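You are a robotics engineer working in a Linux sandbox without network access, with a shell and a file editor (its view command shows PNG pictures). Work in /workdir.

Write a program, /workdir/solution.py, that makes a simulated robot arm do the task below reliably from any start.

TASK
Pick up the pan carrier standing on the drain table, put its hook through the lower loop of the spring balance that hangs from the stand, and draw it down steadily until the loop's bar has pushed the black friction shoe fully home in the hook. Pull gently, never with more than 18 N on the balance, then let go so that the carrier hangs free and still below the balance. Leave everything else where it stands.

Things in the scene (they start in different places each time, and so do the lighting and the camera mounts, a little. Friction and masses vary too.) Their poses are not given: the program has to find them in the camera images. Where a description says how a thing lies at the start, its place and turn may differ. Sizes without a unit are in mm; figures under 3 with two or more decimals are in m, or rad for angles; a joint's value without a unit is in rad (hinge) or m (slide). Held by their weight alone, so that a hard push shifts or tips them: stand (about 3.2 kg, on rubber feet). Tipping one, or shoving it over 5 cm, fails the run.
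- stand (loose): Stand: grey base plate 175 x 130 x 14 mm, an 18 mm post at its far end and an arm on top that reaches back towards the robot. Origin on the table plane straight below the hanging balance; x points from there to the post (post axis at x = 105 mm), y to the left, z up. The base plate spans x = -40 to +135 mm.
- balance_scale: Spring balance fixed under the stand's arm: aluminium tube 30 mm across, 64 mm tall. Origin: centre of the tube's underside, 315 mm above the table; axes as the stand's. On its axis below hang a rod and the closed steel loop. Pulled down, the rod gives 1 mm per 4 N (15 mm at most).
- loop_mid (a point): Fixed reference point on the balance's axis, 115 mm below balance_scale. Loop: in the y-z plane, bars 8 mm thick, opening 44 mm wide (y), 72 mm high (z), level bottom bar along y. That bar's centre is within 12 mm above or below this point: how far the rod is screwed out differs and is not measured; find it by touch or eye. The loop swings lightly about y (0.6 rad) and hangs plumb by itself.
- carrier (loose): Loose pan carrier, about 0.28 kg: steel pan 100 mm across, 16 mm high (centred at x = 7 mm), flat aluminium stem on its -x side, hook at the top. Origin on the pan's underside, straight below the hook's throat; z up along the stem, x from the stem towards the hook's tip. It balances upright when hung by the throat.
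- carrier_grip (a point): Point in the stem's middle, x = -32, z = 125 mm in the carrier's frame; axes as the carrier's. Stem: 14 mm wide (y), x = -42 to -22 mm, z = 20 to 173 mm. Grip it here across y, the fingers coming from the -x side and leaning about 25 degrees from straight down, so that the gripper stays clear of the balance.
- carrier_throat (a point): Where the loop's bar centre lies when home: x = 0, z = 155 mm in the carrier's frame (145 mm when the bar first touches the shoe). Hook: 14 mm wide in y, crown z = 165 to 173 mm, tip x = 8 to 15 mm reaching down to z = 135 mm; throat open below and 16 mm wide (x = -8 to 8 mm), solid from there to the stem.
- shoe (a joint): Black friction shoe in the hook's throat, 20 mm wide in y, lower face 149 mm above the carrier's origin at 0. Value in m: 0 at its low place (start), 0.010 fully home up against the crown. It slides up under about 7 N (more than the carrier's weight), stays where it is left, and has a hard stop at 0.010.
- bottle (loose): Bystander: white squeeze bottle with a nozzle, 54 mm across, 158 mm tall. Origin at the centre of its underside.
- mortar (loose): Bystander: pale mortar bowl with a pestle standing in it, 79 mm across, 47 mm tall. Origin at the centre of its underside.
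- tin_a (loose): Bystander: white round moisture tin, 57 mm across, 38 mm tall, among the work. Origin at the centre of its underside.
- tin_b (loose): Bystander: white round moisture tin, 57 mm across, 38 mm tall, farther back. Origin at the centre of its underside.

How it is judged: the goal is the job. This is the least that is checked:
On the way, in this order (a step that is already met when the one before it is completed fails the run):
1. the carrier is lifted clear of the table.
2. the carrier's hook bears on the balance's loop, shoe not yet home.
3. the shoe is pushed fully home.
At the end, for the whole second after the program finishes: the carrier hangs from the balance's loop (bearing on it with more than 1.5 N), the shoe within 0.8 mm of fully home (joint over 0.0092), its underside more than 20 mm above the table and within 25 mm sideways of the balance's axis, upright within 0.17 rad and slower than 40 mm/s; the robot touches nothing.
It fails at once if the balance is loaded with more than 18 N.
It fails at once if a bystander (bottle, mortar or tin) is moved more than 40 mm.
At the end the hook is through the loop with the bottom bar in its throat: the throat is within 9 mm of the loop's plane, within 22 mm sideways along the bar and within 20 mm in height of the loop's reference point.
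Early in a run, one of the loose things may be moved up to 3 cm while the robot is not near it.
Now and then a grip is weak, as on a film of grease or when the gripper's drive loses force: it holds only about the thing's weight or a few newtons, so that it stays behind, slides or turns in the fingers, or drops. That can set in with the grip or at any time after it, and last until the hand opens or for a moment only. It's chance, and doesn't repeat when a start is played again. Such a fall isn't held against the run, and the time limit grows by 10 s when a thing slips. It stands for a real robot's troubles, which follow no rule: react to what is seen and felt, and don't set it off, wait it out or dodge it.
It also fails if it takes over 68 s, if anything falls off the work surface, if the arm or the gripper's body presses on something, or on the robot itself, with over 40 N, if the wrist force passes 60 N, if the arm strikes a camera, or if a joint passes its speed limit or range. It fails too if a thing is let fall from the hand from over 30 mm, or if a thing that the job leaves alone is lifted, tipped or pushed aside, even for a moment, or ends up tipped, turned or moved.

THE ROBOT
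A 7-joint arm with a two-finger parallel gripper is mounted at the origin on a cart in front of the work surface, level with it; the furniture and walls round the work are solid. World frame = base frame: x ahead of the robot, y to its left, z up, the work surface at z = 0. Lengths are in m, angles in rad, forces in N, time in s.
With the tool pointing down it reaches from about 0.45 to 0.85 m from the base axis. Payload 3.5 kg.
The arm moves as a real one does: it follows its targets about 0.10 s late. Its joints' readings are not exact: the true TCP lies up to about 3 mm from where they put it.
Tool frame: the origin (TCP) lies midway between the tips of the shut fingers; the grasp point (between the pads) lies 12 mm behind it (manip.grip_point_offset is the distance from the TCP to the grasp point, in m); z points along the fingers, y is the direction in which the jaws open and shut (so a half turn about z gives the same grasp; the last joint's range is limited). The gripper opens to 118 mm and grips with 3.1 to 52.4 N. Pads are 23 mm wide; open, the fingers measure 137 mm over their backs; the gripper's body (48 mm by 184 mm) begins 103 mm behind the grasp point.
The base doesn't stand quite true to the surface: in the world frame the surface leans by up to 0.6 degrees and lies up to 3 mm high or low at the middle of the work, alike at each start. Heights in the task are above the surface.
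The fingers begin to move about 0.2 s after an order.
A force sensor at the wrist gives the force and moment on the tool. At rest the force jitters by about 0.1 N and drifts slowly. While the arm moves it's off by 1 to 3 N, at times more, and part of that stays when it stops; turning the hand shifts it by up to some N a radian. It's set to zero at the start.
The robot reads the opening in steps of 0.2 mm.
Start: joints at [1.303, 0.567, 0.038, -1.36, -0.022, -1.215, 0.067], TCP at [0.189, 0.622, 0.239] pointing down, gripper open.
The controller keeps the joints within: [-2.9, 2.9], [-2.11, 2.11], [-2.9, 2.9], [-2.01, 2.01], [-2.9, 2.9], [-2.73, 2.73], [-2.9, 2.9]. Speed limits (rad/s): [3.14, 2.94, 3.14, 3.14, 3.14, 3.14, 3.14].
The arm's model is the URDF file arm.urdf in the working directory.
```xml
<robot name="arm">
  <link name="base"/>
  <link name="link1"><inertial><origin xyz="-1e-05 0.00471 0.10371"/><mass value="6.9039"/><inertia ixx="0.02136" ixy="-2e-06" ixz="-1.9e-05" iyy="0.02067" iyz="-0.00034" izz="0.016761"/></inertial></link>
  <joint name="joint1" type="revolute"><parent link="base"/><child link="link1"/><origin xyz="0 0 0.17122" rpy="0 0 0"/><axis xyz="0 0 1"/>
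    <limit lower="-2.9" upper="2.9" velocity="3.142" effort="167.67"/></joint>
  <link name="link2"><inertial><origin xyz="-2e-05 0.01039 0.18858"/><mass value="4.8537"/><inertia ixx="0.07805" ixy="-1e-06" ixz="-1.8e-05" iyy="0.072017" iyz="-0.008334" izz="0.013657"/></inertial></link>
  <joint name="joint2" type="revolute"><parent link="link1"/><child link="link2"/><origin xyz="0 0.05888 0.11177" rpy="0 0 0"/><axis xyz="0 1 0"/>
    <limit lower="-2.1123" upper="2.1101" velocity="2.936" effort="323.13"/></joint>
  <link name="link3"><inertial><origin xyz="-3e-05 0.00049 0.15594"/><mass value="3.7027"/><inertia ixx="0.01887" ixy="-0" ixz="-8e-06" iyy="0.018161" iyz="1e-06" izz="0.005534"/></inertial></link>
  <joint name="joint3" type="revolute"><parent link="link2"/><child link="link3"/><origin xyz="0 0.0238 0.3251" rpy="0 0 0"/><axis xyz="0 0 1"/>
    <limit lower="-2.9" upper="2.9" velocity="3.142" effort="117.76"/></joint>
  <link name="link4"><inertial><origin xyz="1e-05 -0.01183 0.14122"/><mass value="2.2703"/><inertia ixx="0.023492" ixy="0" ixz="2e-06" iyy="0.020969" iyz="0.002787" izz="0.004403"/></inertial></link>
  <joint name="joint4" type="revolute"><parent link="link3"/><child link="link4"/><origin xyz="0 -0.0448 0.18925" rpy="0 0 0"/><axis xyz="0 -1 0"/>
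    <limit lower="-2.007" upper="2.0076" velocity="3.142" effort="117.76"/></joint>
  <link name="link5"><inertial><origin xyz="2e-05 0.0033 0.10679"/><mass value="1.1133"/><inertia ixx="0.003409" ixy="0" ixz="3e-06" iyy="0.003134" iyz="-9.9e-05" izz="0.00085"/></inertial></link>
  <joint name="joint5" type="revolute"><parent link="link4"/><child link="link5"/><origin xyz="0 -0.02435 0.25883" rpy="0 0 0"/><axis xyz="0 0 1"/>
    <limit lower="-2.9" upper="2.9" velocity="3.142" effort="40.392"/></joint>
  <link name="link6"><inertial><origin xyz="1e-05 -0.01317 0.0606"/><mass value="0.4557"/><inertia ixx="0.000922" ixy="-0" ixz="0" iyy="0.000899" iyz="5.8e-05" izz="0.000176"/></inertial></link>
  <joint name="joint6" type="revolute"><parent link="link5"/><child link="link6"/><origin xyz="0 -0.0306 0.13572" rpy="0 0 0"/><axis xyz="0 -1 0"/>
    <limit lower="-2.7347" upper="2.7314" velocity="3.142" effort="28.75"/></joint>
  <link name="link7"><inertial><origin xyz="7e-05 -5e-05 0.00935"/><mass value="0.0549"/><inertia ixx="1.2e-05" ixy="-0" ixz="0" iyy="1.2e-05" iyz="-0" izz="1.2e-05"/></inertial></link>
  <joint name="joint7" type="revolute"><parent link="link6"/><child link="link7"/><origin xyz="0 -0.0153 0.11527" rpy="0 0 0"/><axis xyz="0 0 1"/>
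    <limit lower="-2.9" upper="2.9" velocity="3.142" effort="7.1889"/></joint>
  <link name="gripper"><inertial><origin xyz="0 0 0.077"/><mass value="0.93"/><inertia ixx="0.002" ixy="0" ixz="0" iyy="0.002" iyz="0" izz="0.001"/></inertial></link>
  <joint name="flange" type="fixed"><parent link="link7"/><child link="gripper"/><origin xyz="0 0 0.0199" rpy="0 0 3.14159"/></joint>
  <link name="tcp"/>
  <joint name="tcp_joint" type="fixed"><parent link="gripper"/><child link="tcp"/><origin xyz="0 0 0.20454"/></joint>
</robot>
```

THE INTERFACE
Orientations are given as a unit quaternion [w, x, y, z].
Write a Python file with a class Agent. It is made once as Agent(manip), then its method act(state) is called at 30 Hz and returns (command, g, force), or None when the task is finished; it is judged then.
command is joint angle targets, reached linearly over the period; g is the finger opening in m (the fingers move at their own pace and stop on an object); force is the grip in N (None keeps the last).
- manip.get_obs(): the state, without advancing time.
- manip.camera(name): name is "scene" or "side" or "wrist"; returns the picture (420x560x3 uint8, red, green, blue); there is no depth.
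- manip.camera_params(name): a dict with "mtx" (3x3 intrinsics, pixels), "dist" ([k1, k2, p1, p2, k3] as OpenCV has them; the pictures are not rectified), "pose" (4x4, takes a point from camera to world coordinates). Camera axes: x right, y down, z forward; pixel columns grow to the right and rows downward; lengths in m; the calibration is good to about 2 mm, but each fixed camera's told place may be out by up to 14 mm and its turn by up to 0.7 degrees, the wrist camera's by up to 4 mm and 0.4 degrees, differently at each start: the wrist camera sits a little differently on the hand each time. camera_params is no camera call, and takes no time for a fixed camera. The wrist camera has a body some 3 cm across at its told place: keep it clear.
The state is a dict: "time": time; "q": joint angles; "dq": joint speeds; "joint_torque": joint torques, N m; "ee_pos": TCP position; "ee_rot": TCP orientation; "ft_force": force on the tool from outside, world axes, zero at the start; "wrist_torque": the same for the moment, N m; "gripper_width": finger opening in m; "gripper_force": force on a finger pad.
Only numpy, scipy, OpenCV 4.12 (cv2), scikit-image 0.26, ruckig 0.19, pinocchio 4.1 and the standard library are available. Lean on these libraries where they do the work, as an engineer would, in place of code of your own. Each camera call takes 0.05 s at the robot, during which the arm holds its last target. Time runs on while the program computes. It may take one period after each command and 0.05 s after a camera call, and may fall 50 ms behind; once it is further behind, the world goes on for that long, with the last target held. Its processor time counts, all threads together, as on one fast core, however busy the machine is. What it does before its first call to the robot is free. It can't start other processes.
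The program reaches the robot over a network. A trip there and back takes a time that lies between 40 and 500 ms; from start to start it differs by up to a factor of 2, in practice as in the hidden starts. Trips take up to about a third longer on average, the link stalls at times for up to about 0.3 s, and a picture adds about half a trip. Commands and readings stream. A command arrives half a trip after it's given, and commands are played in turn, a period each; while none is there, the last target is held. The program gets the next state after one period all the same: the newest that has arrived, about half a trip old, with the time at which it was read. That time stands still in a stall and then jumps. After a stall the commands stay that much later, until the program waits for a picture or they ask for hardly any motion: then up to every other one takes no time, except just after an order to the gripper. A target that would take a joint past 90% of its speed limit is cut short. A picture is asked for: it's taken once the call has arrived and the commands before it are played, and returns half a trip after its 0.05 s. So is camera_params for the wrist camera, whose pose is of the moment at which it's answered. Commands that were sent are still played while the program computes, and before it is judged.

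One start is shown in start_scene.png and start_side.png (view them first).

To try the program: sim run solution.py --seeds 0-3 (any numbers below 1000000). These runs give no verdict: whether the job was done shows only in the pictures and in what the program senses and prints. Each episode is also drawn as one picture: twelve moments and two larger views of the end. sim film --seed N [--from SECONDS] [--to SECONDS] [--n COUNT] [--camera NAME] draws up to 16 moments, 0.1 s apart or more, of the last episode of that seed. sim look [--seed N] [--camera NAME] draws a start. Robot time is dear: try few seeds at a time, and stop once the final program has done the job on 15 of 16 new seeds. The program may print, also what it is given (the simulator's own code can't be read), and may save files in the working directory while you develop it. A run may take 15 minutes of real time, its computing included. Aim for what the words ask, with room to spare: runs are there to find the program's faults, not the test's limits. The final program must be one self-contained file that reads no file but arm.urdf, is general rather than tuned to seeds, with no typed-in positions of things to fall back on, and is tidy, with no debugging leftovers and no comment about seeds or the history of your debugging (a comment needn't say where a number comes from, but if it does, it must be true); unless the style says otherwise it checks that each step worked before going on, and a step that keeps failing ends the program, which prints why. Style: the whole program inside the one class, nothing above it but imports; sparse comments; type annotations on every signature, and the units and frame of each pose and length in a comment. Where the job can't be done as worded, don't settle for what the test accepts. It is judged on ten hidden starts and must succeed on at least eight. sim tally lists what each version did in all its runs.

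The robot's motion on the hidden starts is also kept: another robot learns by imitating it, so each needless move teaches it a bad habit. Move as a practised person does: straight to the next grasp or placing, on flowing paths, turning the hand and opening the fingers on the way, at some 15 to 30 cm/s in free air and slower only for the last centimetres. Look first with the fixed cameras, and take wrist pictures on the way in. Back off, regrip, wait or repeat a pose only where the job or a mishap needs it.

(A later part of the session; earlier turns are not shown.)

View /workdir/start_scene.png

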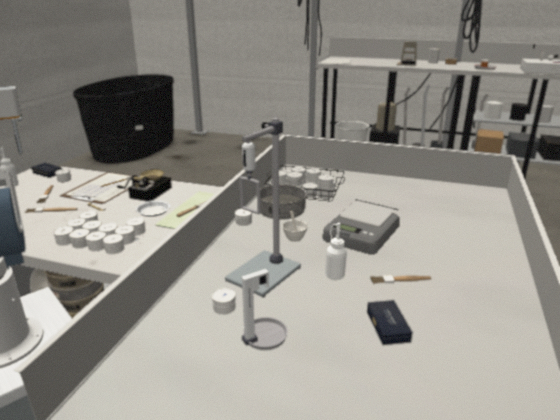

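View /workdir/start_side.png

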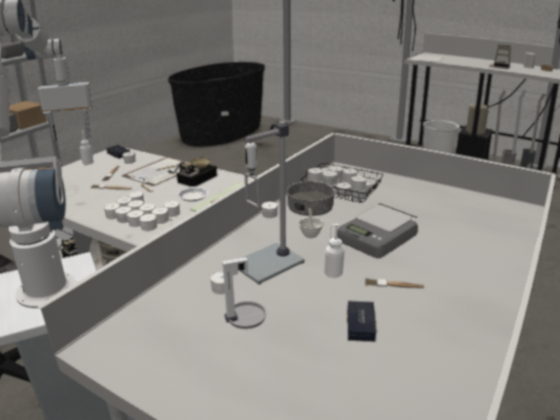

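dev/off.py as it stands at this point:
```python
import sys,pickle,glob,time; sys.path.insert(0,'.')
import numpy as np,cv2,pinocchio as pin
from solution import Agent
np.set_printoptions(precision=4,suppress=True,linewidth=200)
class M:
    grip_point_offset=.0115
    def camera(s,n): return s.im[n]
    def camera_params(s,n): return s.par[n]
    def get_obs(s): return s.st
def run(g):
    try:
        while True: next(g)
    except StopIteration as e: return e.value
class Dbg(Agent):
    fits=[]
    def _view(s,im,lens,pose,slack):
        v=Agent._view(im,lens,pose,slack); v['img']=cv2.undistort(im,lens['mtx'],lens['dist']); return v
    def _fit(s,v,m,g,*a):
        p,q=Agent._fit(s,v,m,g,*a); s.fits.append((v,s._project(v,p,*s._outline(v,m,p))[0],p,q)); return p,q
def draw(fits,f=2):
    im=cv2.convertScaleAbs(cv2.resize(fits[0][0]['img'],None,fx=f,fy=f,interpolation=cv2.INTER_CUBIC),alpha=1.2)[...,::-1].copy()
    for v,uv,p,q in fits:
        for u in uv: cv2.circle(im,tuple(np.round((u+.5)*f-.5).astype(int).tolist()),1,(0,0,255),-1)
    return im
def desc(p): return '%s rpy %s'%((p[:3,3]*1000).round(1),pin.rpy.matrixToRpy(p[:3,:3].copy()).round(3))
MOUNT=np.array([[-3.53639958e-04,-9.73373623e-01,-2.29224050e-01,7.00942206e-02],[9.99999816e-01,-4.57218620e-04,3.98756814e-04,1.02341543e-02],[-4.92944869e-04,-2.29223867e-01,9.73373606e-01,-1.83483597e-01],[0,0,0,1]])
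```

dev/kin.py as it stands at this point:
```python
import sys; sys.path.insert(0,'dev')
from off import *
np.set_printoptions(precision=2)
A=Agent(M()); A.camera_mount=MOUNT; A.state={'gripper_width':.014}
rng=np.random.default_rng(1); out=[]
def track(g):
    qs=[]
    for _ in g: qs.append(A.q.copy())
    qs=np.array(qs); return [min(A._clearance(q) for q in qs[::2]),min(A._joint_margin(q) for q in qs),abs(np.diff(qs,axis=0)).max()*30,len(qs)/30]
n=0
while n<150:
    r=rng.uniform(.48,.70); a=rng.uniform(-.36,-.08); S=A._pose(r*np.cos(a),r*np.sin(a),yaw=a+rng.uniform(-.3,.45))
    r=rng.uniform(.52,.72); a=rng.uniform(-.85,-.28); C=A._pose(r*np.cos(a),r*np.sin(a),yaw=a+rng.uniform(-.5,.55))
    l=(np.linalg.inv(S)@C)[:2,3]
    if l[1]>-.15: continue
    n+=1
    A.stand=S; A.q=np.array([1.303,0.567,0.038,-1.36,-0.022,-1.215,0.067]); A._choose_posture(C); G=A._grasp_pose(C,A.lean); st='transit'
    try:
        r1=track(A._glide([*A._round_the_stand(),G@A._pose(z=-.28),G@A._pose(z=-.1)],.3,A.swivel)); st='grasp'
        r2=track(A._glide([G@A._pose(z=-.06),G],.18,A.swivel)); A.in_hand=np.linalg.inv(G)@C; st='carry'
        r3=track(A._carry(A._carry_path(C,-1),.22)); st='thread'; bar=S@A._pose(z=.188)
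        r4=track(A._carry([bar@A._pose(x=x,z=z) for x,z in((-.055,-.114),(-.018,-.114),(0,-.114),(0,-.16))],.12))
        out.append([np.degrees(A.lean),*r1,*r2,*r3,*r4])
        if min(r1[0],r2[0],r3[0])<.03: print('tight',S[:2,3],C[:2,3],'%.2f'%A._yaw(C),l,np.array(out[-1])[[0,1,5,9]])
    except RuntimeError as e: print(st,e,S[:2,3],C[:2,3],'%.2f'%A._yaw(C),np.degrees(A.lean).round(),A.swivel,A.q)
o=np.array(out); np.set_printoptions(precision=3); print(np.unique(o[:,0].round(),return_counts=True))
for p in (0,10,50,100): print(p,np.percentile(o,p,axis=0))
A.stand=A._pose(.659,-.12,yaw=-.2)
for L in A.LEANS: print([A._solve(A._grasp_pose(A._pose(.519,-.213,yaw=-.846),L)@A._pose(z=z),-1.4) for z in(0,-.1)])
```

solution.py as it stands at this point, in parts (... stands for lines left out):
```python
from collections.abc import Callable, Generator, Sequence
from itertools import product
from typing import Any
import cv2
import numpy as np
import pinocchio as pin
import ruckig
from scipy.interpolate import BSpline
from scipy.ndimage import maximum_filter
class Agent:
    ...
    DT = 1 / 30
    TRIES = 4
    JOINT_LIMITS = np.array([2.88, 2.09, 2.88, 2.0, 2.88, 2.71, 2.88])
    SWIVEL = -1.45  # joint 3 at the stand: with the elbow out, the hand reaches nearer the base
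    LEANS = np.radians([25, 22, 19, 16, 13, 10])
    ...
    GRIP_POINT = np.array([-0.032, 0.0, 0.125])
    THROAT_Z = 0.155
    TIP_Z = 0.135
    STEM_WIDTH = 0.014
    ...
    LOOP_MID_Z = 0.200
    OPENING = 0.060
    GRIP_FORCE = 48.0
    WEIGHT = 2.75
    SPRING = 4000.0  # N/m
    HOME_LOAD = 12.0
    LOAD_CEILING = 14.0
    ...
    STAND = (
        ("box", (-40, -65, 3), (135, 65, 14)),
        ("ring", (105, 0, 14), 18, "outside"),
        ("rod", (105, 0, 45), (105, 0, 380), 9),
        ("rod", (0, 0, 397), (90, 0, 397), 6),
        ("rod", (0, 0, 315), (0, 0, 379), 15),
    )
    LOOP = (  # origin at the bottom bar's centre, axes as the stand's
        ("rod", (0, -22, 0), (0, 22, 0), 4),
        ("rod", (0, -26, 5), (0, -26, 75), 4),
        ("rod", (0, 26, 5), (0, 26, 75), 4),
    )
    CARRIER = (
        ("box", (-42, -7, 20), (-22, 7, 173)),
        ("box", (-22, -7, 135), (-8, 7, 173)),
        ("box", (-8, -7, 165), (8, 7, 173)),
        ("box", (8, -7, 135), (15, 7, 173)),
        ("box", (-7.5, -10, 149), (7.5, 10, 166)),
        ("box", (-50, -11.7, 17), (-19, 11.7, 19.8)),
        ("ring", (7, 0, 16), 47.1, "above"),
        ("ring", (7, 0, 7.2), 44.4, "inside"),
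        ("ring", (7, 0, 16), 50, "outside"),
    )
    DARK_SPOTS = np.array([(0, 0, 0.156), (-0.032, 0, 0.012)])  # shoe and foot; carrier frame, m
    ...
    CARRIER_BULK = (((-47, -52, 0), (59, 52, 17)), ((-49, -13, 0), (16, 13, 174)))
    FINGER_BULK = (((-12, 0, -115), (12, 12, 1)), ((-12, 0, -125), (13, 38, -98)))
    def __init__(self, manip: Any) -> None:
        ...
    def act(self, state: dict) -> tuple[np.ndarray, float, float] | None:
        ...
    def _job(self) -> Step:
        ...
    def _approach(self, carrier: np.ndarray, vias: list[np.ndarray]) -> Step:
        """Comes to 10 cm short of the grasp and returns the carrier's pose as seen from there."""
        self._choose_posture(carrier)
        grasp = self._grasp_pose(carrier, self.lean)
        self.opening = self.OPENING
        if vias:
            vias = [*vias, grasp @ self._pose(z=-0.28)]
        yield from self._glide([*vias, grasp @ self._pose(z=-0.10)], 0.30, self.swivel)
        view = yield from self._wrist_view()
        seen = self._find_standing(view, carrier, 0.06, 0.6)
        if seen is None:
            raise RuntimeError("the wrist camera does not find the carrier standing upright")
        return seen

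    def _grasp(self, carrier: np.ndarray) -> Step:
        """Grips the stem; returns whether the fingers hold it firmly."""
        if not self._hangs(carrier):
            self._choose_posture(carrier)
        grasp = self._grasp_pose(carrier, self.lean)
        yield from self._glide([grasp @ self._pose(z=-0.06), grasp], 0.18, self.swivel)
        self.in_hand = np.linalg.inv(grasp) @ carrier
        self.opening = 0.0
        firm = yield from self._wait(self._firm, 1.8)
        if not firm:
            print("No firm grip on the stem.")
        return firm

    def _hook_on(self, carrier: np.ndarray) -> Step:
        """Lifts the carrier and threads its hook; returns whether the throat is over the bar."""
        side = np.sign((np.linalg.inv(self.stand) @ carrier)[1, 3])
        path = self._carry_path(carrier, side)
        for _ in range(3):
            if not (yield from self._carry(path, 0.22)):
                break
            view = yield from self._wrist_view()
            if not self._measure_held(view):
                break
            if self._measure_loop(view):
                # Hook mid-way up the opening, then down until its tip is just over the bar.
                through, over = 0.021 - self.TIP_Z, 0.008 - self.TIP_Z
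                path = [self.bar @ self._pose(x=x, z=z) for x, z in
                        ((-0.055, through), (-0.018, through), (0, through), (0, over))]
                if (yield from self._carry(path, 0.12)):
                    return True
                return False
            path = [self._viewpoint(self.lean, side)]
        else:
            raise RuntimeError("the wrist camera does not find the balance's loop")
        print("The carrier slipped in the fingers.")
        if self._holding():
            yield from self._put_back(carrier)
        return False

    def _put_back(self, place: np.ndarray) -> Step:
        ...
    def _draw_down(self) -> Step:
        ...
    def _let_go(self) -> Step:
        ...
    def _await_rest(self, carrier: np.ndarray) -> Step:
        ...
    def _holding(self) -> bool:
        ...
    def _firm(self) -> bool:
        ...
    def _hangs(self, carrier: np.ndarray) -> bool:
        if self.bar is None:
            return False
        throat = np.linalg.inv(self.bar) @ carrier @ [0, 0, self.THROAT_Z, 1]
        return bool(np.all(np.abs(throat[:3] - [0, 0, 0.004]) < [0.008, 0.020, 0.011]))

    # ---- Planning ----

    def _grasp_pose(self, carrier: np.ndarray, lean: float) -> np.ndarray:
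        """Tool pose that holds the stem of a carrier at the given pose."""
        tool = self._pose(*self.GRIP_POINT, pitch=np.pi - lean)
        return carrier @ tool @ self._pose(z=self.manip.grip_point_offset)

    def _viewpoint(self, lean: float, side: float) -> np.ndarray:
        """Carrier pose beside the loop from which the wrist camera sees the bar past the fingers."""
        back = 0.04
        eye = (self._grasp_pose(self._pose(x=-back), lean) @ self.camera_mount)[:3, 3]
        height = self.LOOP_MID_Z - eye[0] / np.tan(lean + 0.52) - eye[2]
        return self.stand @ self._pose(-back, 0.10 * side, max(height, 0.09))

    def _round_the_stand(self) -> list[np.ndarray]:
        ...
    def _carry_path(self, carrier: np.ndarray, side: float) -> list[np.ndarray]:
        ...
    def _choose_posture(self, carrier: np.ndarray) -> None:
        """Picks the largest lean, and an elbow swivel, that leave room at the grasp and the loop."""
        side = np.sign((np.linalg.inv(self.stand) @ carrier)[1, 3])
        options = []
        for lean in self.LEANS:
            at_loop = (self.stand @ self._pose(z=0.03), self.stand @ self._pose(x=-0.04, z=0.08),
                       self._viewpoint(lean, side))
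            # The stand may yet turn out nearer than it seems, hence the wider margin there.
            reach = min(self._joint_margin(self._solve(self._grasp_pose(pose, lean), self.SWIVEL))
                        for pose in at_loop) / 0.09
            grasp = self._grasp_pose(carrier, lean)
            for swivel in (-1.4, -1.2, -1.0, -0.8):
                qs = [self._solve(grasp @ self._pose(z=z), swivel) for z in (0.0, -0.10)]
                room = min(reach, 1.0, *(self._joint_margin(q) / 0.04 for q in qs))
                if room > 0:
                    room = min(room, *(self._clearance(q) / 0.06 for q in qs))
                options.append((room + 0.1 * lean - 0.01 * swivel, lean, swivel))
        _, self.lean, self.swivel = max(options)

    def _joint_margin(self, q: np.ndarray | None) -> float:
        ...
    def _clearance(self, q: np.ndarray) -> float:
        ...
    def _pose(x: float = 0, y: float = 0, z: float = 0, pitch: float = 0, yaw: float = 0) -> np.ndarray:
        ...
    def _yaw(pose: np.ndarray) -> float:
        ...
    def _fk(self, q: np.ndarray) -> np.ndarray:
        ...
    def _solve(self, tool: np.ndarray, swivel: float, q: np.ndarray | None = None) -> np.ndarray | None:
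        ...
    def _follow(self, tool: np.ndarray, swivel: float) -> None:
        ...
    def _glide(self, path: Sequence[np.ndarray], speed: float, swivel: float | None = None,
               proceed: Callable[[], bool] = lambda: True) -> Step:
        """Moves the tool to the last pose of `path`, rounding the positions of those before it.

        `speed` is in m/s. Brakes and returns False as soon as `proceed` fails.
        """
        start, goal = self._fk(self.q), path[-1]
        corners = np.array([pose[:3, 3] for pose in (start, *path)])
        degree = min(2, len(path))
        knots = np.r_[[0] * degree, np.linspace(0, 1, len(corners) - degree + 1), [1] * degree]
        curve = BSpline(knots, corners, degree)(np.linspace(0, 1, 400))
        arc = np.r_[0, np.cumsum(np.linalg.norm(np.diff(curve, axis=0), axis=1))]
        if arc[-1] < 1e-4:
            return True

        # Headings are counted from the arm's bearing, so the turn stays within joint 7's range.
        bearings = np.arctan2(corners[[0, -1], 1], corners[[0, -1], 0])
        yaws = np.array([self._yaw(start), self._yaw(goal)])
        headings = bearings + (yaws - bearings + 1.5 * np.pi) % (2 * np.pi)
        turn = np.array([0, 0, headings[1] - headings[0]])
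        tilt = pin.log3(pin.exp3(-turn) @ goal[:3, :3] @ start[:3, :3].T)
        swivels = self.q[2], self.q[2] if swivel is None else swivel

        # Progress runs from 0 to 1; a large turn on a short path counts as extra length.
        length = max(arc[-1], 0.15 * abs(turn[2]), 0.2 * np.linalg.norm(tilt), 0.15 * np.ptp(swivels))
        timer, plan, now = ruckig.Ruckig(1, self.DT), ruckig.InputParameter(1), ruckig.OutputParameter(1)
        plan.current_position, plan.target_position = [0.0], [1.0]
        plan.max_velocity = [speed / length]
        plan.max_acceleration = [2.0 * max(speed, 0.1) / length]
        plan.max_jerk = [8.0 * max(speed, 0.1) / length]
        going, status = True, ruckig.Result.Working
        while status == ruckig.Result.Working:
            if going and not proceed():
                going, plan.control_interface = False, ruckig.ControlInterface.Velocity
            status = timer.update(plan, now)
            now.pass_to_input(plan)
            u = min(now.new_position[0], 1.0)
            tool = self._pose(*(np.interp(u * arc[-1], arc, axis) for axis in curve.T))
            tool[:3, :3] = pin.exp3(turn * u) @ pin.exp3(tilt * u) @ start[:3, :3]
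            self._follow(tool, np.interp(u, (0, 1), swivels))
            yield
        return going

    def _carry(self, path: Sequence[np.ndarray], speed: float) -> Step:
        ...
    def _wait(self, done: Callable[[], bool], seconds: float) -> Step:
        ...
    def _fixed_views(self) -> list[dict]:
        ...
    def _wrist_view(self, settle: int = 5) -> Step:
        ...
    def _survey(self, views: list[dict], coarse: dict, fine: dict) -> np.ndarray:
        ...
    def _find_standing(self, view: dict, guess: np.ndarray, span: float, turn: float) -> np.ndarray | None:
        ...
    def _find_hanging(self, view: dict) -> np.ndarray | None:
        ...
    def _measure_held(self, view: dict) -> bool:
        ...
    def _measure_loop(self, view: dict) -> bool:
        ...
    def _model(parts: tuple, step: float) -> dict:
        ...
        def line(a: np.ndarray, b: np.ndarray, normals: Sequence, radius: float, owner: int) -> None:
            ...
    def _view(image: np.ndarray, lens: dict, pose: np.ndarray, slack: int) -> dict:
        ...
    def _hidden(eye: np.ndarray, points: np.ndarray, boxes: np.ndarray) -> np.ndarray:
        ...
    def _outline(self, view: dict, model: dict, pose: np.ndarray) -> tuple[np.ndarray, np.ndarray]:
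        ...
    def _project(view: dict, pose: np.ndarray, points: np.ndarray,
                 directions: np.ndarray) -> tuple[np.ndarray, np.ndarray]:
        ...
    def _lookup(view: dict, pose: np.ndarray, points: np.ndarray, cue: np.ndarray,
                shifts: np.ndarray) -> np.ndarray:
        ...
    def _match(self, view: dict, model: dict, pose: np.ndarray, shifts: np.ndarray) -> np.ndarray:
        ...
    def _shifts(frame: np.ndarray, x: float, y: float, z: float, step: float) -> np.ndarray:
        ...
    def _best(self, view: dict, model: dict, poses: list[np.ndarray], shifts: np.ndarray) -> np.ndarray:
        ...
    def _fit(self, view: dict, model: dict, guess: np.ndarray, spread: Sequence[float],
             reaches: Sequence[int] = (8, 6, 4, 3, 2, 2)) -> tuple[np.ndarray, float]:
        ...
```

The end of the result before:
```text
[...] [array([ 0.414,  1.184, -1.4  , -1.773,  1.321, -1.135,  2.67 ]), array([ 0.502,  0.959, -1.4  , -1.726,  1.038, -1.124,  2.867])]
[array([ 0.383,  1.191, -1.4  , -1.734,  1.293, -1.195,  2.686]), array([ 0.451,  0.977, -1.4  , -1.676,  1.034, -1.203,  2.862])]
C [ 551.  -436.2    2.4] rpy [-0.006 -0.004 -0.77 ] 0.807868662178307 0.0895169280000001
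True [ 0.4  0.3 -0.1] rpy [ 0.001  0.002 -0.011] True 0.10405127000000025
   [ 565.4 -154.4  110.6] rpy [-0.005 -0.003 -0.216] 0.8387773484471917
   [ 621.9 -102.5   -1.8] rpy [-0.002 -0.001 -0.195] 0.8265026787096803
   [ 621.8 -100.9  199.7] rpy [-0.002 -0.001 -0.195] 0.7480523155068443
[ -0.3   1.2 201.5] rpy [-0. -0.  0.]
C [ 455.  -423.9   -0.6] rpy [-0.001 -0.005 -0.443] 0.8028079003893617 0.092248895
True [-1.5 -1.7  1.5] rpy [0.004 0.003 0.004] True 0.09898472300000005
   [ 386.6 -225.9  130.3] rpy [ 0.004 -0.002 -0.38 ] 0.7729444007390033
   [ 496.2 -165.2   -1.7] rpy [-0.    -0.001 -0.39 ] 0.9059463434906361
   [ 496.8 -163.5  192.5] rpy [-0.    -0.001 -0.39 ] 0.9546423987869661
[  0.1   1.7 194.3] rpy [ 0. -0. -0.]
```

```bash
cd /workdir; python - <<'E'
s=open('solution.py').read()
s=s.replace('''        grasp = self._grasp_pose(carrier, self.lean)
        self.opening = self.OPENING
        if vias:
            vias = [*vias, grasp @ self._pose(z=-0.28)]
        yield from self._glide([*vias, grasp @ self._pose(z=-0.10)], 0.30, self.swivel)
''','''        hover = self._hover_pose(carrier, self.lean)
        self.opening = self.OPENING
        if vias:
            vias = [*vias, hover @ self._pose(z=-0.18)]
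        yield from self._glide([*vias, hover], 0.30, self.swivel)
''')
s=s.replace('''    def _viewpoint(''','''    def _hover_pose(self, carrier: np.ndarray, lean: float) -> np.ndarray:
        """Tool pose 10 cm short of the grasp, turned only as far as joint 7 allows up there."""
        excess = np.arctan2(carrier[1, 3], carrier[0, 3]) - 0.2 - self._yaw(carrier)
        return self._grasp_pose(carrier @ self._pose(yaw=max(excess, 0.0)), lean) @ self._pose(z=-0.10)

    def _viewpoint(''')
s=s.replace('''            grasp = self._grasp_pose(carrier, lean)
            for swivel in (-1.4, -1.2, -1.0, -0.8):
                qs = [self._solve(grasp @ self._pose(z=z), swivel) for z in (0.0, -0.10)]
''','''            tools = self._grasp_pose(carrier, lean), self._hover_pose(carrier, lean)
            for swivel in (-1.6, -1.4, -1.2, -1.0):
                qs = [self._solve(tool, swivel) for tool in tools]
''').replace("self._clearance(q) / 0.06","self._clearance(q) / 0.045").replace("room + 0.1 * lean - 0.01 * swivel","room + 0.3 * lean - 0.02 * abs(swivel - self.SWIVEL)")
s=s.replace("np.interp(u, (0, 1), swivels))","np.interp(u ** 2, (0, 1), swivels))").replace("((-0.055, through)","((-0.04, through)")
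open('solution.py','w').write(s)
s=open('dev/kin.py').read()
s=s.replace("G@A._pose(z=-.28),G@A._pose(z=-.1)","A._hover_pose(C,A.lean)@A._pose(z=-.18),A._hover_pose(C,A.lean)").replace("-.055","-.04").replace("n<150","n<300").replace("<.03","<.015")
s=s[:s.index("A.stand=A._pose(.659")]
open('dev/kin.py','w').write(s)
E
OMP_NUM_THREADS=1 python dev/kin.py
```

```text
thread the arm cannot follow its path at [ 0.44 -0.14  0.2 ] [ 0.51 -0.13] [ 0.55 -0.43] -1.15 22.0 -1.4 [ 0.52  0.87 -1.45 -2.    1.34 -1.07  1.86]
tight [ 0.49 -0.13] [ 0.57 -0.4 ] -1.03 [ 0.15 -0.24] [16.    0.05  0.01  0.01]
tight [ 0.51 -0.12] [ 0.54 -0.35] -1.03 [ 0.09 -0.21] [16.    0.05  0.01  0.01]
tight [ 0.56 -0.19] [ 0.53 -0.34] -0.85 [ 0.   -0.15] [10.    0.01  0.01  0.01]
thread the arm cannot follow its path at [ 0.43 -0.09  0.2 ] [ 0.51 -0.04] [ 0.66 -0.23] -0.81 19.0 -1.4 [ 0.72  0.82 -1.45 -2.    1.2  -1.01  2.09]
grasp the arm cannot follow its path at [ 0.58 -0.36  0.12] [ 0.56 -0.2 ] [ 0.6  -0.39] -1.02 22.0 -1.2 [ 0.13  1.14 -1.2  -1.51  1.2  -0.89  2.88]
tight [ 0.47 -0.1 ] [ 0.61 -0.29] -0.02 [ 0.13 -0.19] [10.    0.01  0.04  0.04]
tight [ 0.48 -0.16] [ 0.61 -0.32] -0.38 [ 0.14 -0.15] [10.    0.    0.02  0.02]
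tight [ 0.46 -0.15] [ 0.48 -0.33] -0.79 [ 0.09 -0.16] [10.    0.01  0.01  0.02]
tight [ 0.53 -0.08] [ 0.62 -0.3 ] -0.81 [ 0.15 -0.18] [10.    0.04  0.01  0.01]
grasp the arm cannot follow its path at [ 0.48 -0.43  0.11] [ 0.47 -0.11] [ 0.49 -0.46] -1.25 10.0 -1.4 [-0.11  1.27 -1.4  -1.43  1.3  -1.28  2.88]
tight [ 0.51 -0.06] [ 0.64 -0.19] -0.47 [ 0.09 -0.16] [10.   -0.01  0.01  0.01]
grasp the arm cannot follow its path at [ 0.46 -0.5   0.12] [ 0.47 -0.11] [ 0.46 -0.53] -1.32 13.0 -1.4 [-0.22  1.29 -1.4  -1.39  1.32 -1.24  2.88]
tight [ 0.51 -0.09] [ 0.62 -0.26] -0.63 [ 0.07 -0.18] [10.    0.01  0.02  0.02]
tight [ 0.48 -0.09] [ 0.64 -0.31] -0.57 [ 0.1  -0.26] [10.    0.01  0.04  0.04]
(array([10., 13., 16., 19., 22., 25.]), array([ 68,  28,  28,  32,  34, 105]))
0 [10.    -0.01   0.029  0.807  4.067  0.008  0.011  0.238  1.367  0.008  0.011  0.315  1.4   -0.006  0.029  0.265  2.2  ]
10 [10.     0.046  0.07   0.934  4.28   0.04   0.054  0.292  1.367  0.041  0.058  0.46   1.647 -0.006  0.085  0.285  2.2  ]
50 [19.     0.119  0.151  1.175  4.5    0.081  0.212  0.37   1.367  0.063  0.16   0.586  2.067 -0.004  0.137  0.323  2.233]
100 [25.     0.24   0.369  2.     4.933  0.242  0.572  0.554  1.367  0.065  0.437  1.426  2.9   -0.002  0.454  0.408  2.3  ]
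```

```bash
cd /workdir; python - <<'E'
s=open('solution.py').read()
a=s.index("    def _grasp_pose"); b=s.index("    def _viewpoint")
s=s[:a]+'''    def _grasp_pose(self, carrier: np.ndarray, lean: float, right: float = 0.35) -> np.ndarray:
        """Tool pose for the stem of a carrier at the given pose.

        Joint 7 lets the hand head at most `right` rad to the right of the arm's bearing;
        a carrier turned a little farther is squared up by the closing fingers.
        """
        excess = max(np.arctan2(carrier[1, 3], carrier[0, 3]) - right - self._yaw(carrier), 0.0)
        tool = self._pose(*self.GRIP_POINT, pitch=np.pi - lean, yaw=excess)
        return carrier @ tool @ self._pose(z=self.manip.grip_point_offset)

    def _hover_pose(self, carrier: np.ndarray, lean: float) -> np.ndarray:
        """Tool pose 10 cm short of the grasp, where joint 7 has less room."""
        return self._grasp_pose(carrier, lean, 0.2) @ self._pose(z=-0.10)

'''+s[b:]
s=s.replace("        self.in_hand = np.linalg.inv(grasp) @ carrier\n","        self.in_hand = np.linalg.inv(self._grasp_pose(np.eye(4), self.lean))\n")
open('solution.py','w').write(s)
E
OMP_NUM_THREADS=1 python dev/kin.py | grep -v tight
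cat > dev/rec.txt <<'E'


import pickle, time
_Base = Agent
class Agent(_Base):
    def __init__(s, manip):
        s.rec = dict(log=[], pics=[], ev=[]); s.name = 'data/r_%d.pkl' % (time.time()*1000)
        class W:
            grip_point_offset = property(lambda w: manip.grip_point_offset)
            def camera(w, n):
                im = manip.camera(n); s.rec['pics'].append(dict(n=n, im=im, st=manip.get_obs(), i=len(s.rec['log']))); return im
            def camera_params(w, n):
                s.rec[n] = manip.camera_params(n); return s.rec[n]
            def get_obs(w): return manip.get_obs()
        _Base.__init__(s, W())
    def _fit(s, v, m, g, *a):
        p, q = _Base._fit(s, v, m, g, *a)
        nm = 'carrier' if m is s.carrier_near else 'stand' if m is s.stand_near else 'loop'
        s.rec['ev'].append((len(s.rec['pics']), nm, p, q))
        if 'hand' in v: print('%.1f %s %s %s q=%.2f' % (s.state['time'], nm, (p[:3, 3]*1000).round(1), pin.rpy.matrixToRpy(p[:3, :3].copy()).round(3), q), '' if s.bar is None else 'throat-bar %s' % (1000*(np.linalg.inv(s.bar)@p@[0, 0, .155, 1])[:3]).round(1))
        return p, q
    def _choose_posture(s, c):
        _Base._choose_posture(s, c); print('posture', np.degrees(s.lean).round(), s.swivel, 'stand', s.stand[:2, 3].round(3), 'carrier', c[:2, 3].round(3), round(s._yaw(c), 2))
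    def _draw_down(s):
        i = len(s.rec['log']); r = yield from _Base._draw_down(s); s.rec.setdefault('pulls', []).append((i, len(s.rec['log']), s.bar, s.in_hand)); return r
    def act(s, st):
        r = _Base.act(s, st)
        if r is None:
            pickle.dump(s.rec, open(s.name, 'wb')); print(s.name)
        else:
            s.rec['log'].append((st, s.q.copy(), s.opening))
        return r
E
cat > dev/go.sh <<'E'
cat solution.py dev/rec.txt $2 > dev/rec_run.py; sim run dev/rec_run.py --seeds $1
E
bash dev/go.sh 0-1
```

```text
thread the arm cannot follow its path at [ 0.43 -0.11  0.2 ] [ 0.51 -0.04] [ 0.66 -0.23] -0.81 19.0 -1.4 [ 0.61  0.84 -1.45 -2.    1.25 -1.09  1.84]
(array([10., 13., 16., 19., 22., 25.]), array([ 74,  28,  27,  34,  32, 104]))
0 [10.    -0.01   0.028  0.807  4.067  0.001  0.022  0.237  1.367  0.001  0.022  0.307  1.4   -0.009  0.035  0.267  2.2  ]
10 [10.     0.044  0.068  0.936  4.293  0.038  0.055  0.285  1.367  0.039  0.056  0.458  1.6   -0.006  0.085  0.287  2.2  ]
50 [19.     0.118  0.151  1.166  4.5    0.081  0.218  0.367  1.367  0.063  0.14   0.585  2.    -0.004  0.135  0.324  2.2  ]
100 [25.     0.24   0.369  1.967  4.933  0.242  0.572  0.554  1.367  0.068  0.437  1.658  2.8   -0.002  0.453  0.396  2.2  ]
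seed 0: ran (25.05 s, 0.77 s of it while the program computed)
  peaks (forces smoothed over 0.04 s; joint_speed as a share of its limit): {'wrist_N': 8.82, 'joint_speed': 0.35}
  printed:
    posture 25.0 -1.4 stand [ 0.621 -0.093] carrier [ 0.537 -0.452] -0.7
    6.3 carrier [ 551.4 -436.2    2.1] [-0.007 -0.003 -0.771] q=0.74 
    posture 25.0 -1.4 stand [ 0.621 -0.093] carrier [ 0.551 -0.436] -0.77
    11.1 carrier [ 560.9 -183.    90.4] [-0.005  0.001 -0.218] q=0.85 
    11.1 stand [ 622.4 -102.7   -1.6] [-0.002 -0.002 -0.194] q=0.76 
    11.1 loop [ 622.6 -100.2  199.6] [-0.002 -0.002 -0.194] q=0.75 
    22.7 carrier [ 621.1 -101.3   44. ] [-0.005  0.009 -0.19 ] q=0.83 throat-bar [ 0.1 -0.7 -0.6]
    23.2 carrier [ 619.6 -100.9   44. ] [-0.004  0.015 -0.19 ] q=0.84 throat-bar [-0.4 -0.7 -0.7]
    23.6 carrier [ 619.2 -101.5   44.4] [-0.004  0.017 -0.19 ] q=0.84 throat-bar [-0.5 -1.2 -0.2]
    Done: the carrier hangs from the loop with its shoe home.
    data/r_1799217734558.pkl
seed 1: ran (30.33 s, 1.14 s of it while the program computed)
  peaks (forces smoothed over 0.04 s; joint_speed as a share of its limit): {'wrist_N': 9.28, 'joint_speed': 0.51}
  printed:
    posture 25.0 -1.4 stand [ 0.63  -0.053] carrier [ 0.47  -0.328] -0.56
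    5.7 carrier [ 455.6 -342.     1.7] [-0.001 -0.003 -0.724] q=0.79 
    posture 25.0 -1.4 stand [ 0.63  -0.053] carrier [ 0.456 -0.342] -0.72
    10.3 carrier [ 614.  -161.1   89.3] [0.003 0.001 0.221] q=0.70 
    10.3 stand [629.1 -54.   -2.7] [-0.002 -0.001  0.218] q=0.89 
    10.3 loop [628.4 -53.  193.1] [-0.002 -0.001  0.218] q=0.54 
    26.1 carrier [625.2 -53.7  41.9] [0.    0.023 0.204] q=0.79 throat-bar [ 0.2 -0.1  3.7]
    26.5 carrier [630.1 -52.7  42.1] [ 0.    -0.001  0.203] q=0.81 throat-bar [ 1.6 -0.1  4. ]
    27.0 carrier [622.9 -54.3  42. ] [-0.     0.033  0.204] q=0.78 throat-bar [-0.7 -0.1  3.8]
    27.4 carrier [630.  -52.7  42.3] [-0.    -0.001  0.204] q=0.81 throat-bar [ 1.4 -0.1  4.2]
    27.8 carrier [623.5 -54.2  42.1] [-0.001  0.03   0.204] q=0.80 throat-bar [-0.5 -0.1  3.9]
    28.1 carrier [628.5 -53.1  42.3] [-0.     0.006  0.203] q=0.81 throat-bar [ 0.9 -0.1  4.2]
    28.5 carrier [626.6 -53.5  42.4] [-0.001  0.014  0.203] q=0.80 throat-bar [ 0.2 -0.   4.2]
    28.9 carrier [625.  -53.9  42.1] [-0.001  0.023  0.203] q=0.79 throat-bar [ 0.1 -0.1  3.9]
    Done: the carrier hangs from the loop with its shoe home.
    data/r_1799217734530.pkl
seed 0 drawn, picture: /workdir/pics/film_18_0.png
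seed 1 drawn, picture: /workdir/pics/film_18_1.png
2 run
```

```bash
cd /workdir; cat > dev/pull.py <<'E'
import sys; sys.path.insert(0,'dev')
from off import *
np.set_printoptions(precision=2)
A=Agent(M())
for f in sys.argv[2:]:
  D=pickle.load(open(f,'rb')); print(f)
  for i0,i1,bar,H in D['pulls']:
    for i in range(i0-6,min(i1+45,len(D['log'])),int(sys.argv[1])):
        st,q,g=D['log'][i]; th=lambda q:(np.linalg.inv(bar)@A._fk(q)@H@[0,0,.155,1])[:3]*1000
        print(i-i0,'%.2f'%st['time'],th(st['q']),'%.2f'%th(q)[2],st['ft_force'],g,'%.4f %.1f'%(st['gripper_width'],st['gripper_force']))
E
python dev/pull.py 6 data/r_*
```

View /workdir/pics/film_18_1.png

```text
data/r_1799217734530.pkl
-6 12.17 [-3.07  0.95 38.79] 28.49 [-1.24  7.81 -2.  ] 0.0 0.0139 48.0
0 12.37 [ 0.76  0.11 29.61] 28.00 [-2.46  7.3  -2.23] 0.0 0.0139 48.0
6 12.57 [ 1.51 -0.09 28.8 ] 28.00 [-2.57  7.65 -1.21] 0.0 0.0139 48.0
12 12.77 [ 1.19 -0.03 28.65] 28.00 [-3.04  7.5  -1.2 ] 0.0 0.0139 48.0
18 12.97 [ 0.32 -0.04 28.24] 28.00 [-2.29  7.59 -1.63] 0.0 0.0139 48.0
24 13.17 [ 0.12 -0.02 28.13] 26.59 [-2.45  7.62 -1.51] 0.0 0.0139 48.0
30 13.38 [ 0.22  0.16 27.83] 24.63 [-2.17  7.63 -1.32] 0.0 0.0139 48.0
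36 13.57 [-0.   -0.12 25.33] 23.07 [-2.35  7.45 -1.77] 0.0 0.0139 48.0
42 13.77 [-0.04 -0.14 23.78] 20.92 [-2.06  7.75 -2.07] 0.0 0.0139 48.0
48 13.97 [-0.01 -0.07 21.86] 19.04 [-2.56  7.91 -2.08] 0.0 0.0139 48.0
54 14.18 [-0.03 -0.04 19.67] 17.04 [-2.2   7.75 -1.54] 0.0 0.0139 48.0
60 14.38 [ 0.01 -0.03 17.8 ] 15.15 [-2.71  7.6  -1.75] 0.0 0.0139 48.0
66 14.55 [-0.01 -0.02 16.03] 13.18 [-2.59  7.77 -2.  ] 0.0 0.0139 48.0
72 14.77 [ 0.33 -0.06 14.32] 11.62 [-2.34  7.66  2.  ] 0.0 0.0139 48.0
78 14.97 [ 0.45 -0.09 12.58] 11.25 [-2.4   7.6   5.65] 0.0 0.0139 48.0
84 15.18 [ 0.13 -0.09 11.64] 10.35 [-2.48  7.24  5.52] 0.0 0.0139 48.0
90 15.38 [ 0.07 -0.1  10.99] 9.49 [-2.24  7.11  5.45] 0.0 0.0139 48.0
96 15.53 [ 0.   -0.08 10.04] 8.65 [-2.34  7.38  5.33] 0.0 0.0139 48.0
102 15.77 [-0.03 -0.1   9.16] 7.66 [-2.49  7.57  5.13] 0.0 0.0139 48.0
108 15.97 [-0.03 -0.08  8.24] 6.84 [-2.8   7.45  5.39] 0.0 0.0139 48.0
114 16.18 [-0.03 -0.1   7.27] 5.94 [-2.82  7.3   5.52] 0.0 0.0139 48.0
120 16.37 [-0.01 -0.1   6.51] 5.09 [-2.72  7.24  5.52] 0.0 0.0139 48.0
126 16.57 [-0.02 -0.09  5.55] 4.24 [-2.54  7.48  5.52] 0.0 0.0139 48.0
132 16.77 [-0.01 -0.07  4.74] 3.40 [-2.58  7.35  5.57] 0.0 0.0139 48.0
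138 16.98 [-0.04 -0.08  3.87] 2.55 [-2.73  7.36  5.55] 0.0 0.0139 48.0
144 17.18 [ 0.03 -0.09  3.08] 1.71 [-2.54  7.71  6.32] 0.0 0.0139 48.0
150 17.38 [ 0.26 -0.13  2.45] 1.36 [-2.49  7.5   8.17] 0.0 0.0139 48.0
156 17.52 [ 0.42 -0.09  2.05] 1.30 [-2.34  7.5   9.58] 0.0 0.0139 48.0
162 17.75 [ 0.5  -0.1   1.91] 1.28 [-2.4   7.56 10.17] 0.0 0.0139 48.0
168 17.98 [ 0.5  -0.12  1.92] 1.28 [-2.52  7.66 10.19] 0.0 0.0139 48.0
174 18.15 [ 0.49 -0.12  1.9 ] 1.28 [-2.5   7.67 10.09] 0.0 0.0139 48.0
180 18.38 [ 0.51 -0.13  1.9 ] 1.28 [-2.48  7.62 10.24] 0.0 0.0139 48.0
186 18.57 [ 0.49 -0.11  1.9 ] 1.28 [-2.56  7.69 10.27] 0.0 0.0139 48.0
192 18.77 [ 0.49 -0.1   1.92] 1.28 [-2.51  7.59 10.14] 0.0 0.0139 48.0
198 18.98 [ 0.49 -0.11  1.89] 1.28 [-2.52  7.59 10.21] 0.0 0.0139 48.0
204 19.18 [ 0.5  -0.12  1.92] 1.28 [-2.5   7.62 10.23] 0.0 0.0139 48.0
210 19.37 [ 0.5  -0.11  1.92] 1.28 [-2.51  7.51 10.17] 0.0 0.0139 48.0
216 19.57 [ 0.5  -0.09  1.89] 1.28 [-2.42  7.62 10.16] 0.0 0.0139 48.0
222 19.77 [ 0.5  -0.12  1.91] 1.28 [-2.56  7.55 10.06] 0.0 0.0139 48.0
228 19.98 [ 0.48 -0.12  1.91] 1.28 [-2.53  7.52 10.13] 0.0 0.0139 48.0
234 20.18 [ 0.49 -0.14  1.93] 1.28 [-2.6   7.62 10.18] 0.0 0.0139 48.0
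240 20.38 [ 0.49 -0.11  1.88] 1.28 [-2.55  7.45 10.22] 0.0 0.0139 48.0
246 20.57 [ 0.52 -0.08  1.9 ] 1.28 [-2.55  7.55 10.12] 0.0 0.0139 48.0
252 20.77 [ 0.51 -0.09  1.92] 1.28 [-2.54  7.54 10.2 ] 0.0 0.0139 48.0
258 20.98 [ 0.49 -0.12  1.89] 1.28 [-2.43  7.49 10.15] 0.0 0.0139 48.0
264 21.17 [ 0.49 -0.1   1.9 ] 1.28 [-2.52  7.55 10.26] 0.0 0.0139 48.0
270 21.37 [ 0.49 -0.11  1.89] 1.28 [-2.4   7.55 10.18] 0.0 0.0139 48.0
276 21.57 [ 0.5  -0.13  1.89] 1.28 [-2.59  7.52 10.19] 0.0 0.0139 48.0
282 21.77 [ 0.51 -0.11  1.91] 1.28 [-2.48  7.46 10.15] 0.0 0.0139 48.0
288 21.98 [ 0.5  -0.13  1.9 ] 1.28 [-2.52  7.52 10.17] 0.0 0.0139 48.0
294 22.17 [ 0.52 -0.12  1.92] 1.28 [-2.44  7.49 10.27] 0.0 0.0139 48.0
300 22.37 [ 0.5 -0.1  1.9] 1.28 [-2.48  7.55 10.24] 0.0 0.0139 48.0
306 22.56 [ 0.49 -0.12  1.91] 1.28 [-2.41  7.37 10.33] 0.0 0.0139 48.0
312 22.77 [ 0.49 -0.11  1.91] 1.28 [-2.42  7.55 10.21] 0.0 0.0139 48.0
318 22.98 [ 0.51 -0.1   1.9 ] 1.28 [-2.49  7.46 10.13] 0.0 0.0139 48.0
324 23.17 [ 0.5  -0.11  1.91] 1.28 [-2.46  7.48 10.32] 0.0 0.0139 48.0
330 23.38 [ 0.49 -0.11  1.89] 1.28 [-2.5   7.46 10.34] 0.0 0.0139 48.0
336 23.57 [ 0.51 -0.11  1.92] 2.35 [-2.57  7.55 10.26] 0.0 0.0139 48.0
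342 23.77 [ 0.51 -0.09  1.89] 3.89 [-2.48  7.59 10.33] 0.0 0.0139 48.0
348 23.97 [ 0.49 -0.11  1.9 ] 4.15 [-2.39  7.68 10.36] 0.06 0.0139 48.0
354 24.18 [ 0.49 -0.16  1.89] 4.15 [-2.58  7.63 10.37] 0.06 0.0139 48.0
360 24.35 [-0.18 -0.19  1.51] 4.15 [-2.52  6.78  1.87] 0.06 0.0216 0.0
366 24.57 [-1.01 -0.3   1.96] 5.16 [-2.37  7.53  0.66] 0.06 0.0585 0.0
372 24.77 [-1.34 -0.3   3.56] 14.52 [-2.03  7.73  0.6 ] 0.06 0.0600 0.0
378 24.98 [-4.54 -1.13  9.43] 34.95 [-2.11  6.79 -0.16] 0.06 0.0600 0.0
384 25.18 [-12.08  -1.07  27.69] 57.79 [-1.66  7.64  1.15] 0.06 0.0600 0.0
390 25.37 [-22.56  -0.1   50.34] 72.83 [-2.3   7.57  0.67] 0.06 0.0600 0.0
data/r_1799217734558.pkl
-6 12.83 [-5.86  1.16 39.48] 28.60 [-6.81 -6.42 -4.86] 0.0 0.0137 48.0
0 13.05 [ 0.68 -0.14 30.3 ] 28.00 [-6.84 -6.36 -6.06] 0.0 0.0137 48.0
6 13.24 [ 1.92  0.94 29.03] 28.00 [-7.23 -6.2  -5.82] 0.0 0.0137 48.0
12 13.44 [ 0.98  0.58 28.5 ] 28.00 [-7.87 -5.76 -5.86] 0.0 0.0137 48.0
18 13.62 [ 0.35  0.28 28.14] 28.00 [-7.5  -6.13 -5.95] 0.0 0.0137 48.0
24 13.84 [ 0.1   0.11 28.02] 26.92 [-7.33 -6.14 -5.92] 0.0 0.0137 48.0
30 14.03 [ 0.03  0.19 27.97] 24.86 [-7.52 -6.09 -5.96] 0.0 0.0137 48.0
36 14.24 [ 0.06  0.   26.08] 23.58 [-7.46 -6.11 -5.72] 0.0 0.0137 48.0
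42 14.44 [ 0.01 -0.15 24.11] 21.60 [-7.17 -6.25 -5.98] 0.0 0.0137 48.0
48 14.64 [ 0.02 -0.01 22.67] 19.82 [-7.24 -6.48 -6.09] 0.0 0.0137 48.0
54 14.84 [-0.    0.   20.54] 18.09 [-7.26 -6.17 -6.03] 0.0 0.0137 48.0
60 15.03 [ 0.01  0.01 19.01] 16.15 [-7.19 -6.24 -5.84] 0.0 0.0137 48.0
66 15.24 [ 0.02  0.03 17.04] 14.41 [-7.13 -6.13 -5.72] 0.0 0.0137 48.0
72 15.44 [-0.01  0.03 15.28] 12.54 [-7.32 -6.34 -5.87] 0.0 0.0137 48.0
78 15.64 [ 0.01  0.03 13.51] 10.79 [-6.66 -6.32 -6.04] 0.0 0.0137 48.0
84 15.84 [-0.01  0.02 11.63] 8.96 [-7.19 -5.95 -6.01] 0.0 0.0137 48.0
90 16.04 [0.01 0.03 9.93] 7.13 [-7.14 -6.02 -5.19] 0.0 0.0137 48.0
96 16.23 [ 0.33 -0.25  9.  ] 6.31 [-7.07 -5.44 -2.14] 0.0 0.0137 48.0
102 16.40 [ 0.57 -0.33  7.82] 6.12 [-7.57 -5.57  1.54] 0.0 0.0137 48.0
108 16.64 [ 0.22 -0.38  7.03] 5.64 [-7.03 -5.06  1.3 ] 0.0 0.0137 48.0
114 16.83 [ 0.13 -0.43  6.7 ] 5.07 [-6.97 -5.05  1.2 ] 0.0 0.0137 48.0
120 17.02 [ 0.1  -0.44  6.  ] 4.56 [-6.88 -5.35  1.32] 0.0 0.0137 48.0
126 17.24 [ 0.06 -0.45  5.45] 3.99 [-6.91 -5.25  1.41] 0.0 0.0137 48.0
132 17.42 [ 0.05 -0.49  5.01] 3.47 [-6.97 -5.48  1.14] 0.0 0.0137 48.0
138 17.65 [ 0.05 -0.48  4.35] 2.89 [-7.2  -5.66  0.72] 0.0 0.0137 48.0
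144 17.84 [ 0.06 -0.48  3.86] 2.26 [-7.3  -5.15  1.07] 0.0 0.0137 48.0
150 18.02 [ 0.05 -0.47  3.25] 1.75 [-6.95 -5.27  1.34] 0.0 0.0137 48.0
156 18.21 [-0.01 -0.21  2.16] 0.98 [-7.34 -5.73  0.99] 0.0 0.0137 48.0
162 18.38 [ 0.04 -0.25  1.73] 0.02 [-7.14 -5.83  1.27] 0.0 0.0137 48.0
168 18.64 [-0.05 -0.06  0.65] -0.52 [-7.27 -5.97  1.42] 0.0 0.0137 48.0
174 18.84 [ 0.04 -0.15 -0.02] -1.36 [-7.3  -5.74  1.12] 0.0 0.0137 48.0
180 19.03 [-0.06  0.05 -0.74] -2.14 [-7.1  -6.27  1.3 ] 0.0 0.0137 48.0
186 19.24 [ 0.02 -0.09 -1.59] -2.90 [-7.21 -5.69  1.38] 0.0 0.0137 48.0
192 19.43 [ 0.1  -0.11 -2.23] -3.68 [-7.14 -5.96  2.  ] 0.0 0.0137 48.0
198 19.62 [ 0.2   0.03 -2.82] -3.90 [-6.83 -5.71  4.07] 0.0 0.0137 48.0
204 19.82 [ 0.43  0.01 -3.34] -3.91 [-7.14 -5.83  5.92] 0.0 0.0137 48.0
210 20.04 [ 0.47  0.01 -3.42] -3.39 [-7.12 -5.75  6.3 ] 0.0 0.0137 48.0
216 20.23 [ 0.5   0.   -3.42] -1.80 [-7.03 -5.77  6.2 ] 0.0 0.0137 48.0
222 20.44 [ 0.49  0.   -3.42] -1.13 [-7.   -5.69  6.21] 0.0 0.0137 48.0
228 20.64 [ 0.49 -0.04 -3.42] -1.13 [-6.91 -5.75  6.18] 0.06 0.0137 48.0
234 20.82 [ 0.49 -0.06 -3.4 ] -1.13 [-6.97 -5.67  6.2 ] 0.06 0.0137 48.0
240 21.04 [-0.78 -0.35 -4.45] -0.91 [-7.3  -5.98 -2.76] 0.06 0.0518 0.0
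246 21.24 [-0.96 -0.42 -2.91] 4.71 [-7.13 -6.   -2.44] 0.06 0.0600 0.0
252 21.43 [-1.98 -1.04 -0.96] 22.08 [-6.98 -5.48 -3.14] 0.06 0.0600 0.0
258 21.62 [-6.24 -1.07  9.84] 45.28 [-6.79 -6.2  -3.35] 0.06 0.0600 0.0
264 21.83 [-15.34   0.47  33.26] 63.94 [-6.54 -5.79 -2.5 ] 0.06 0.0600 0.0
```

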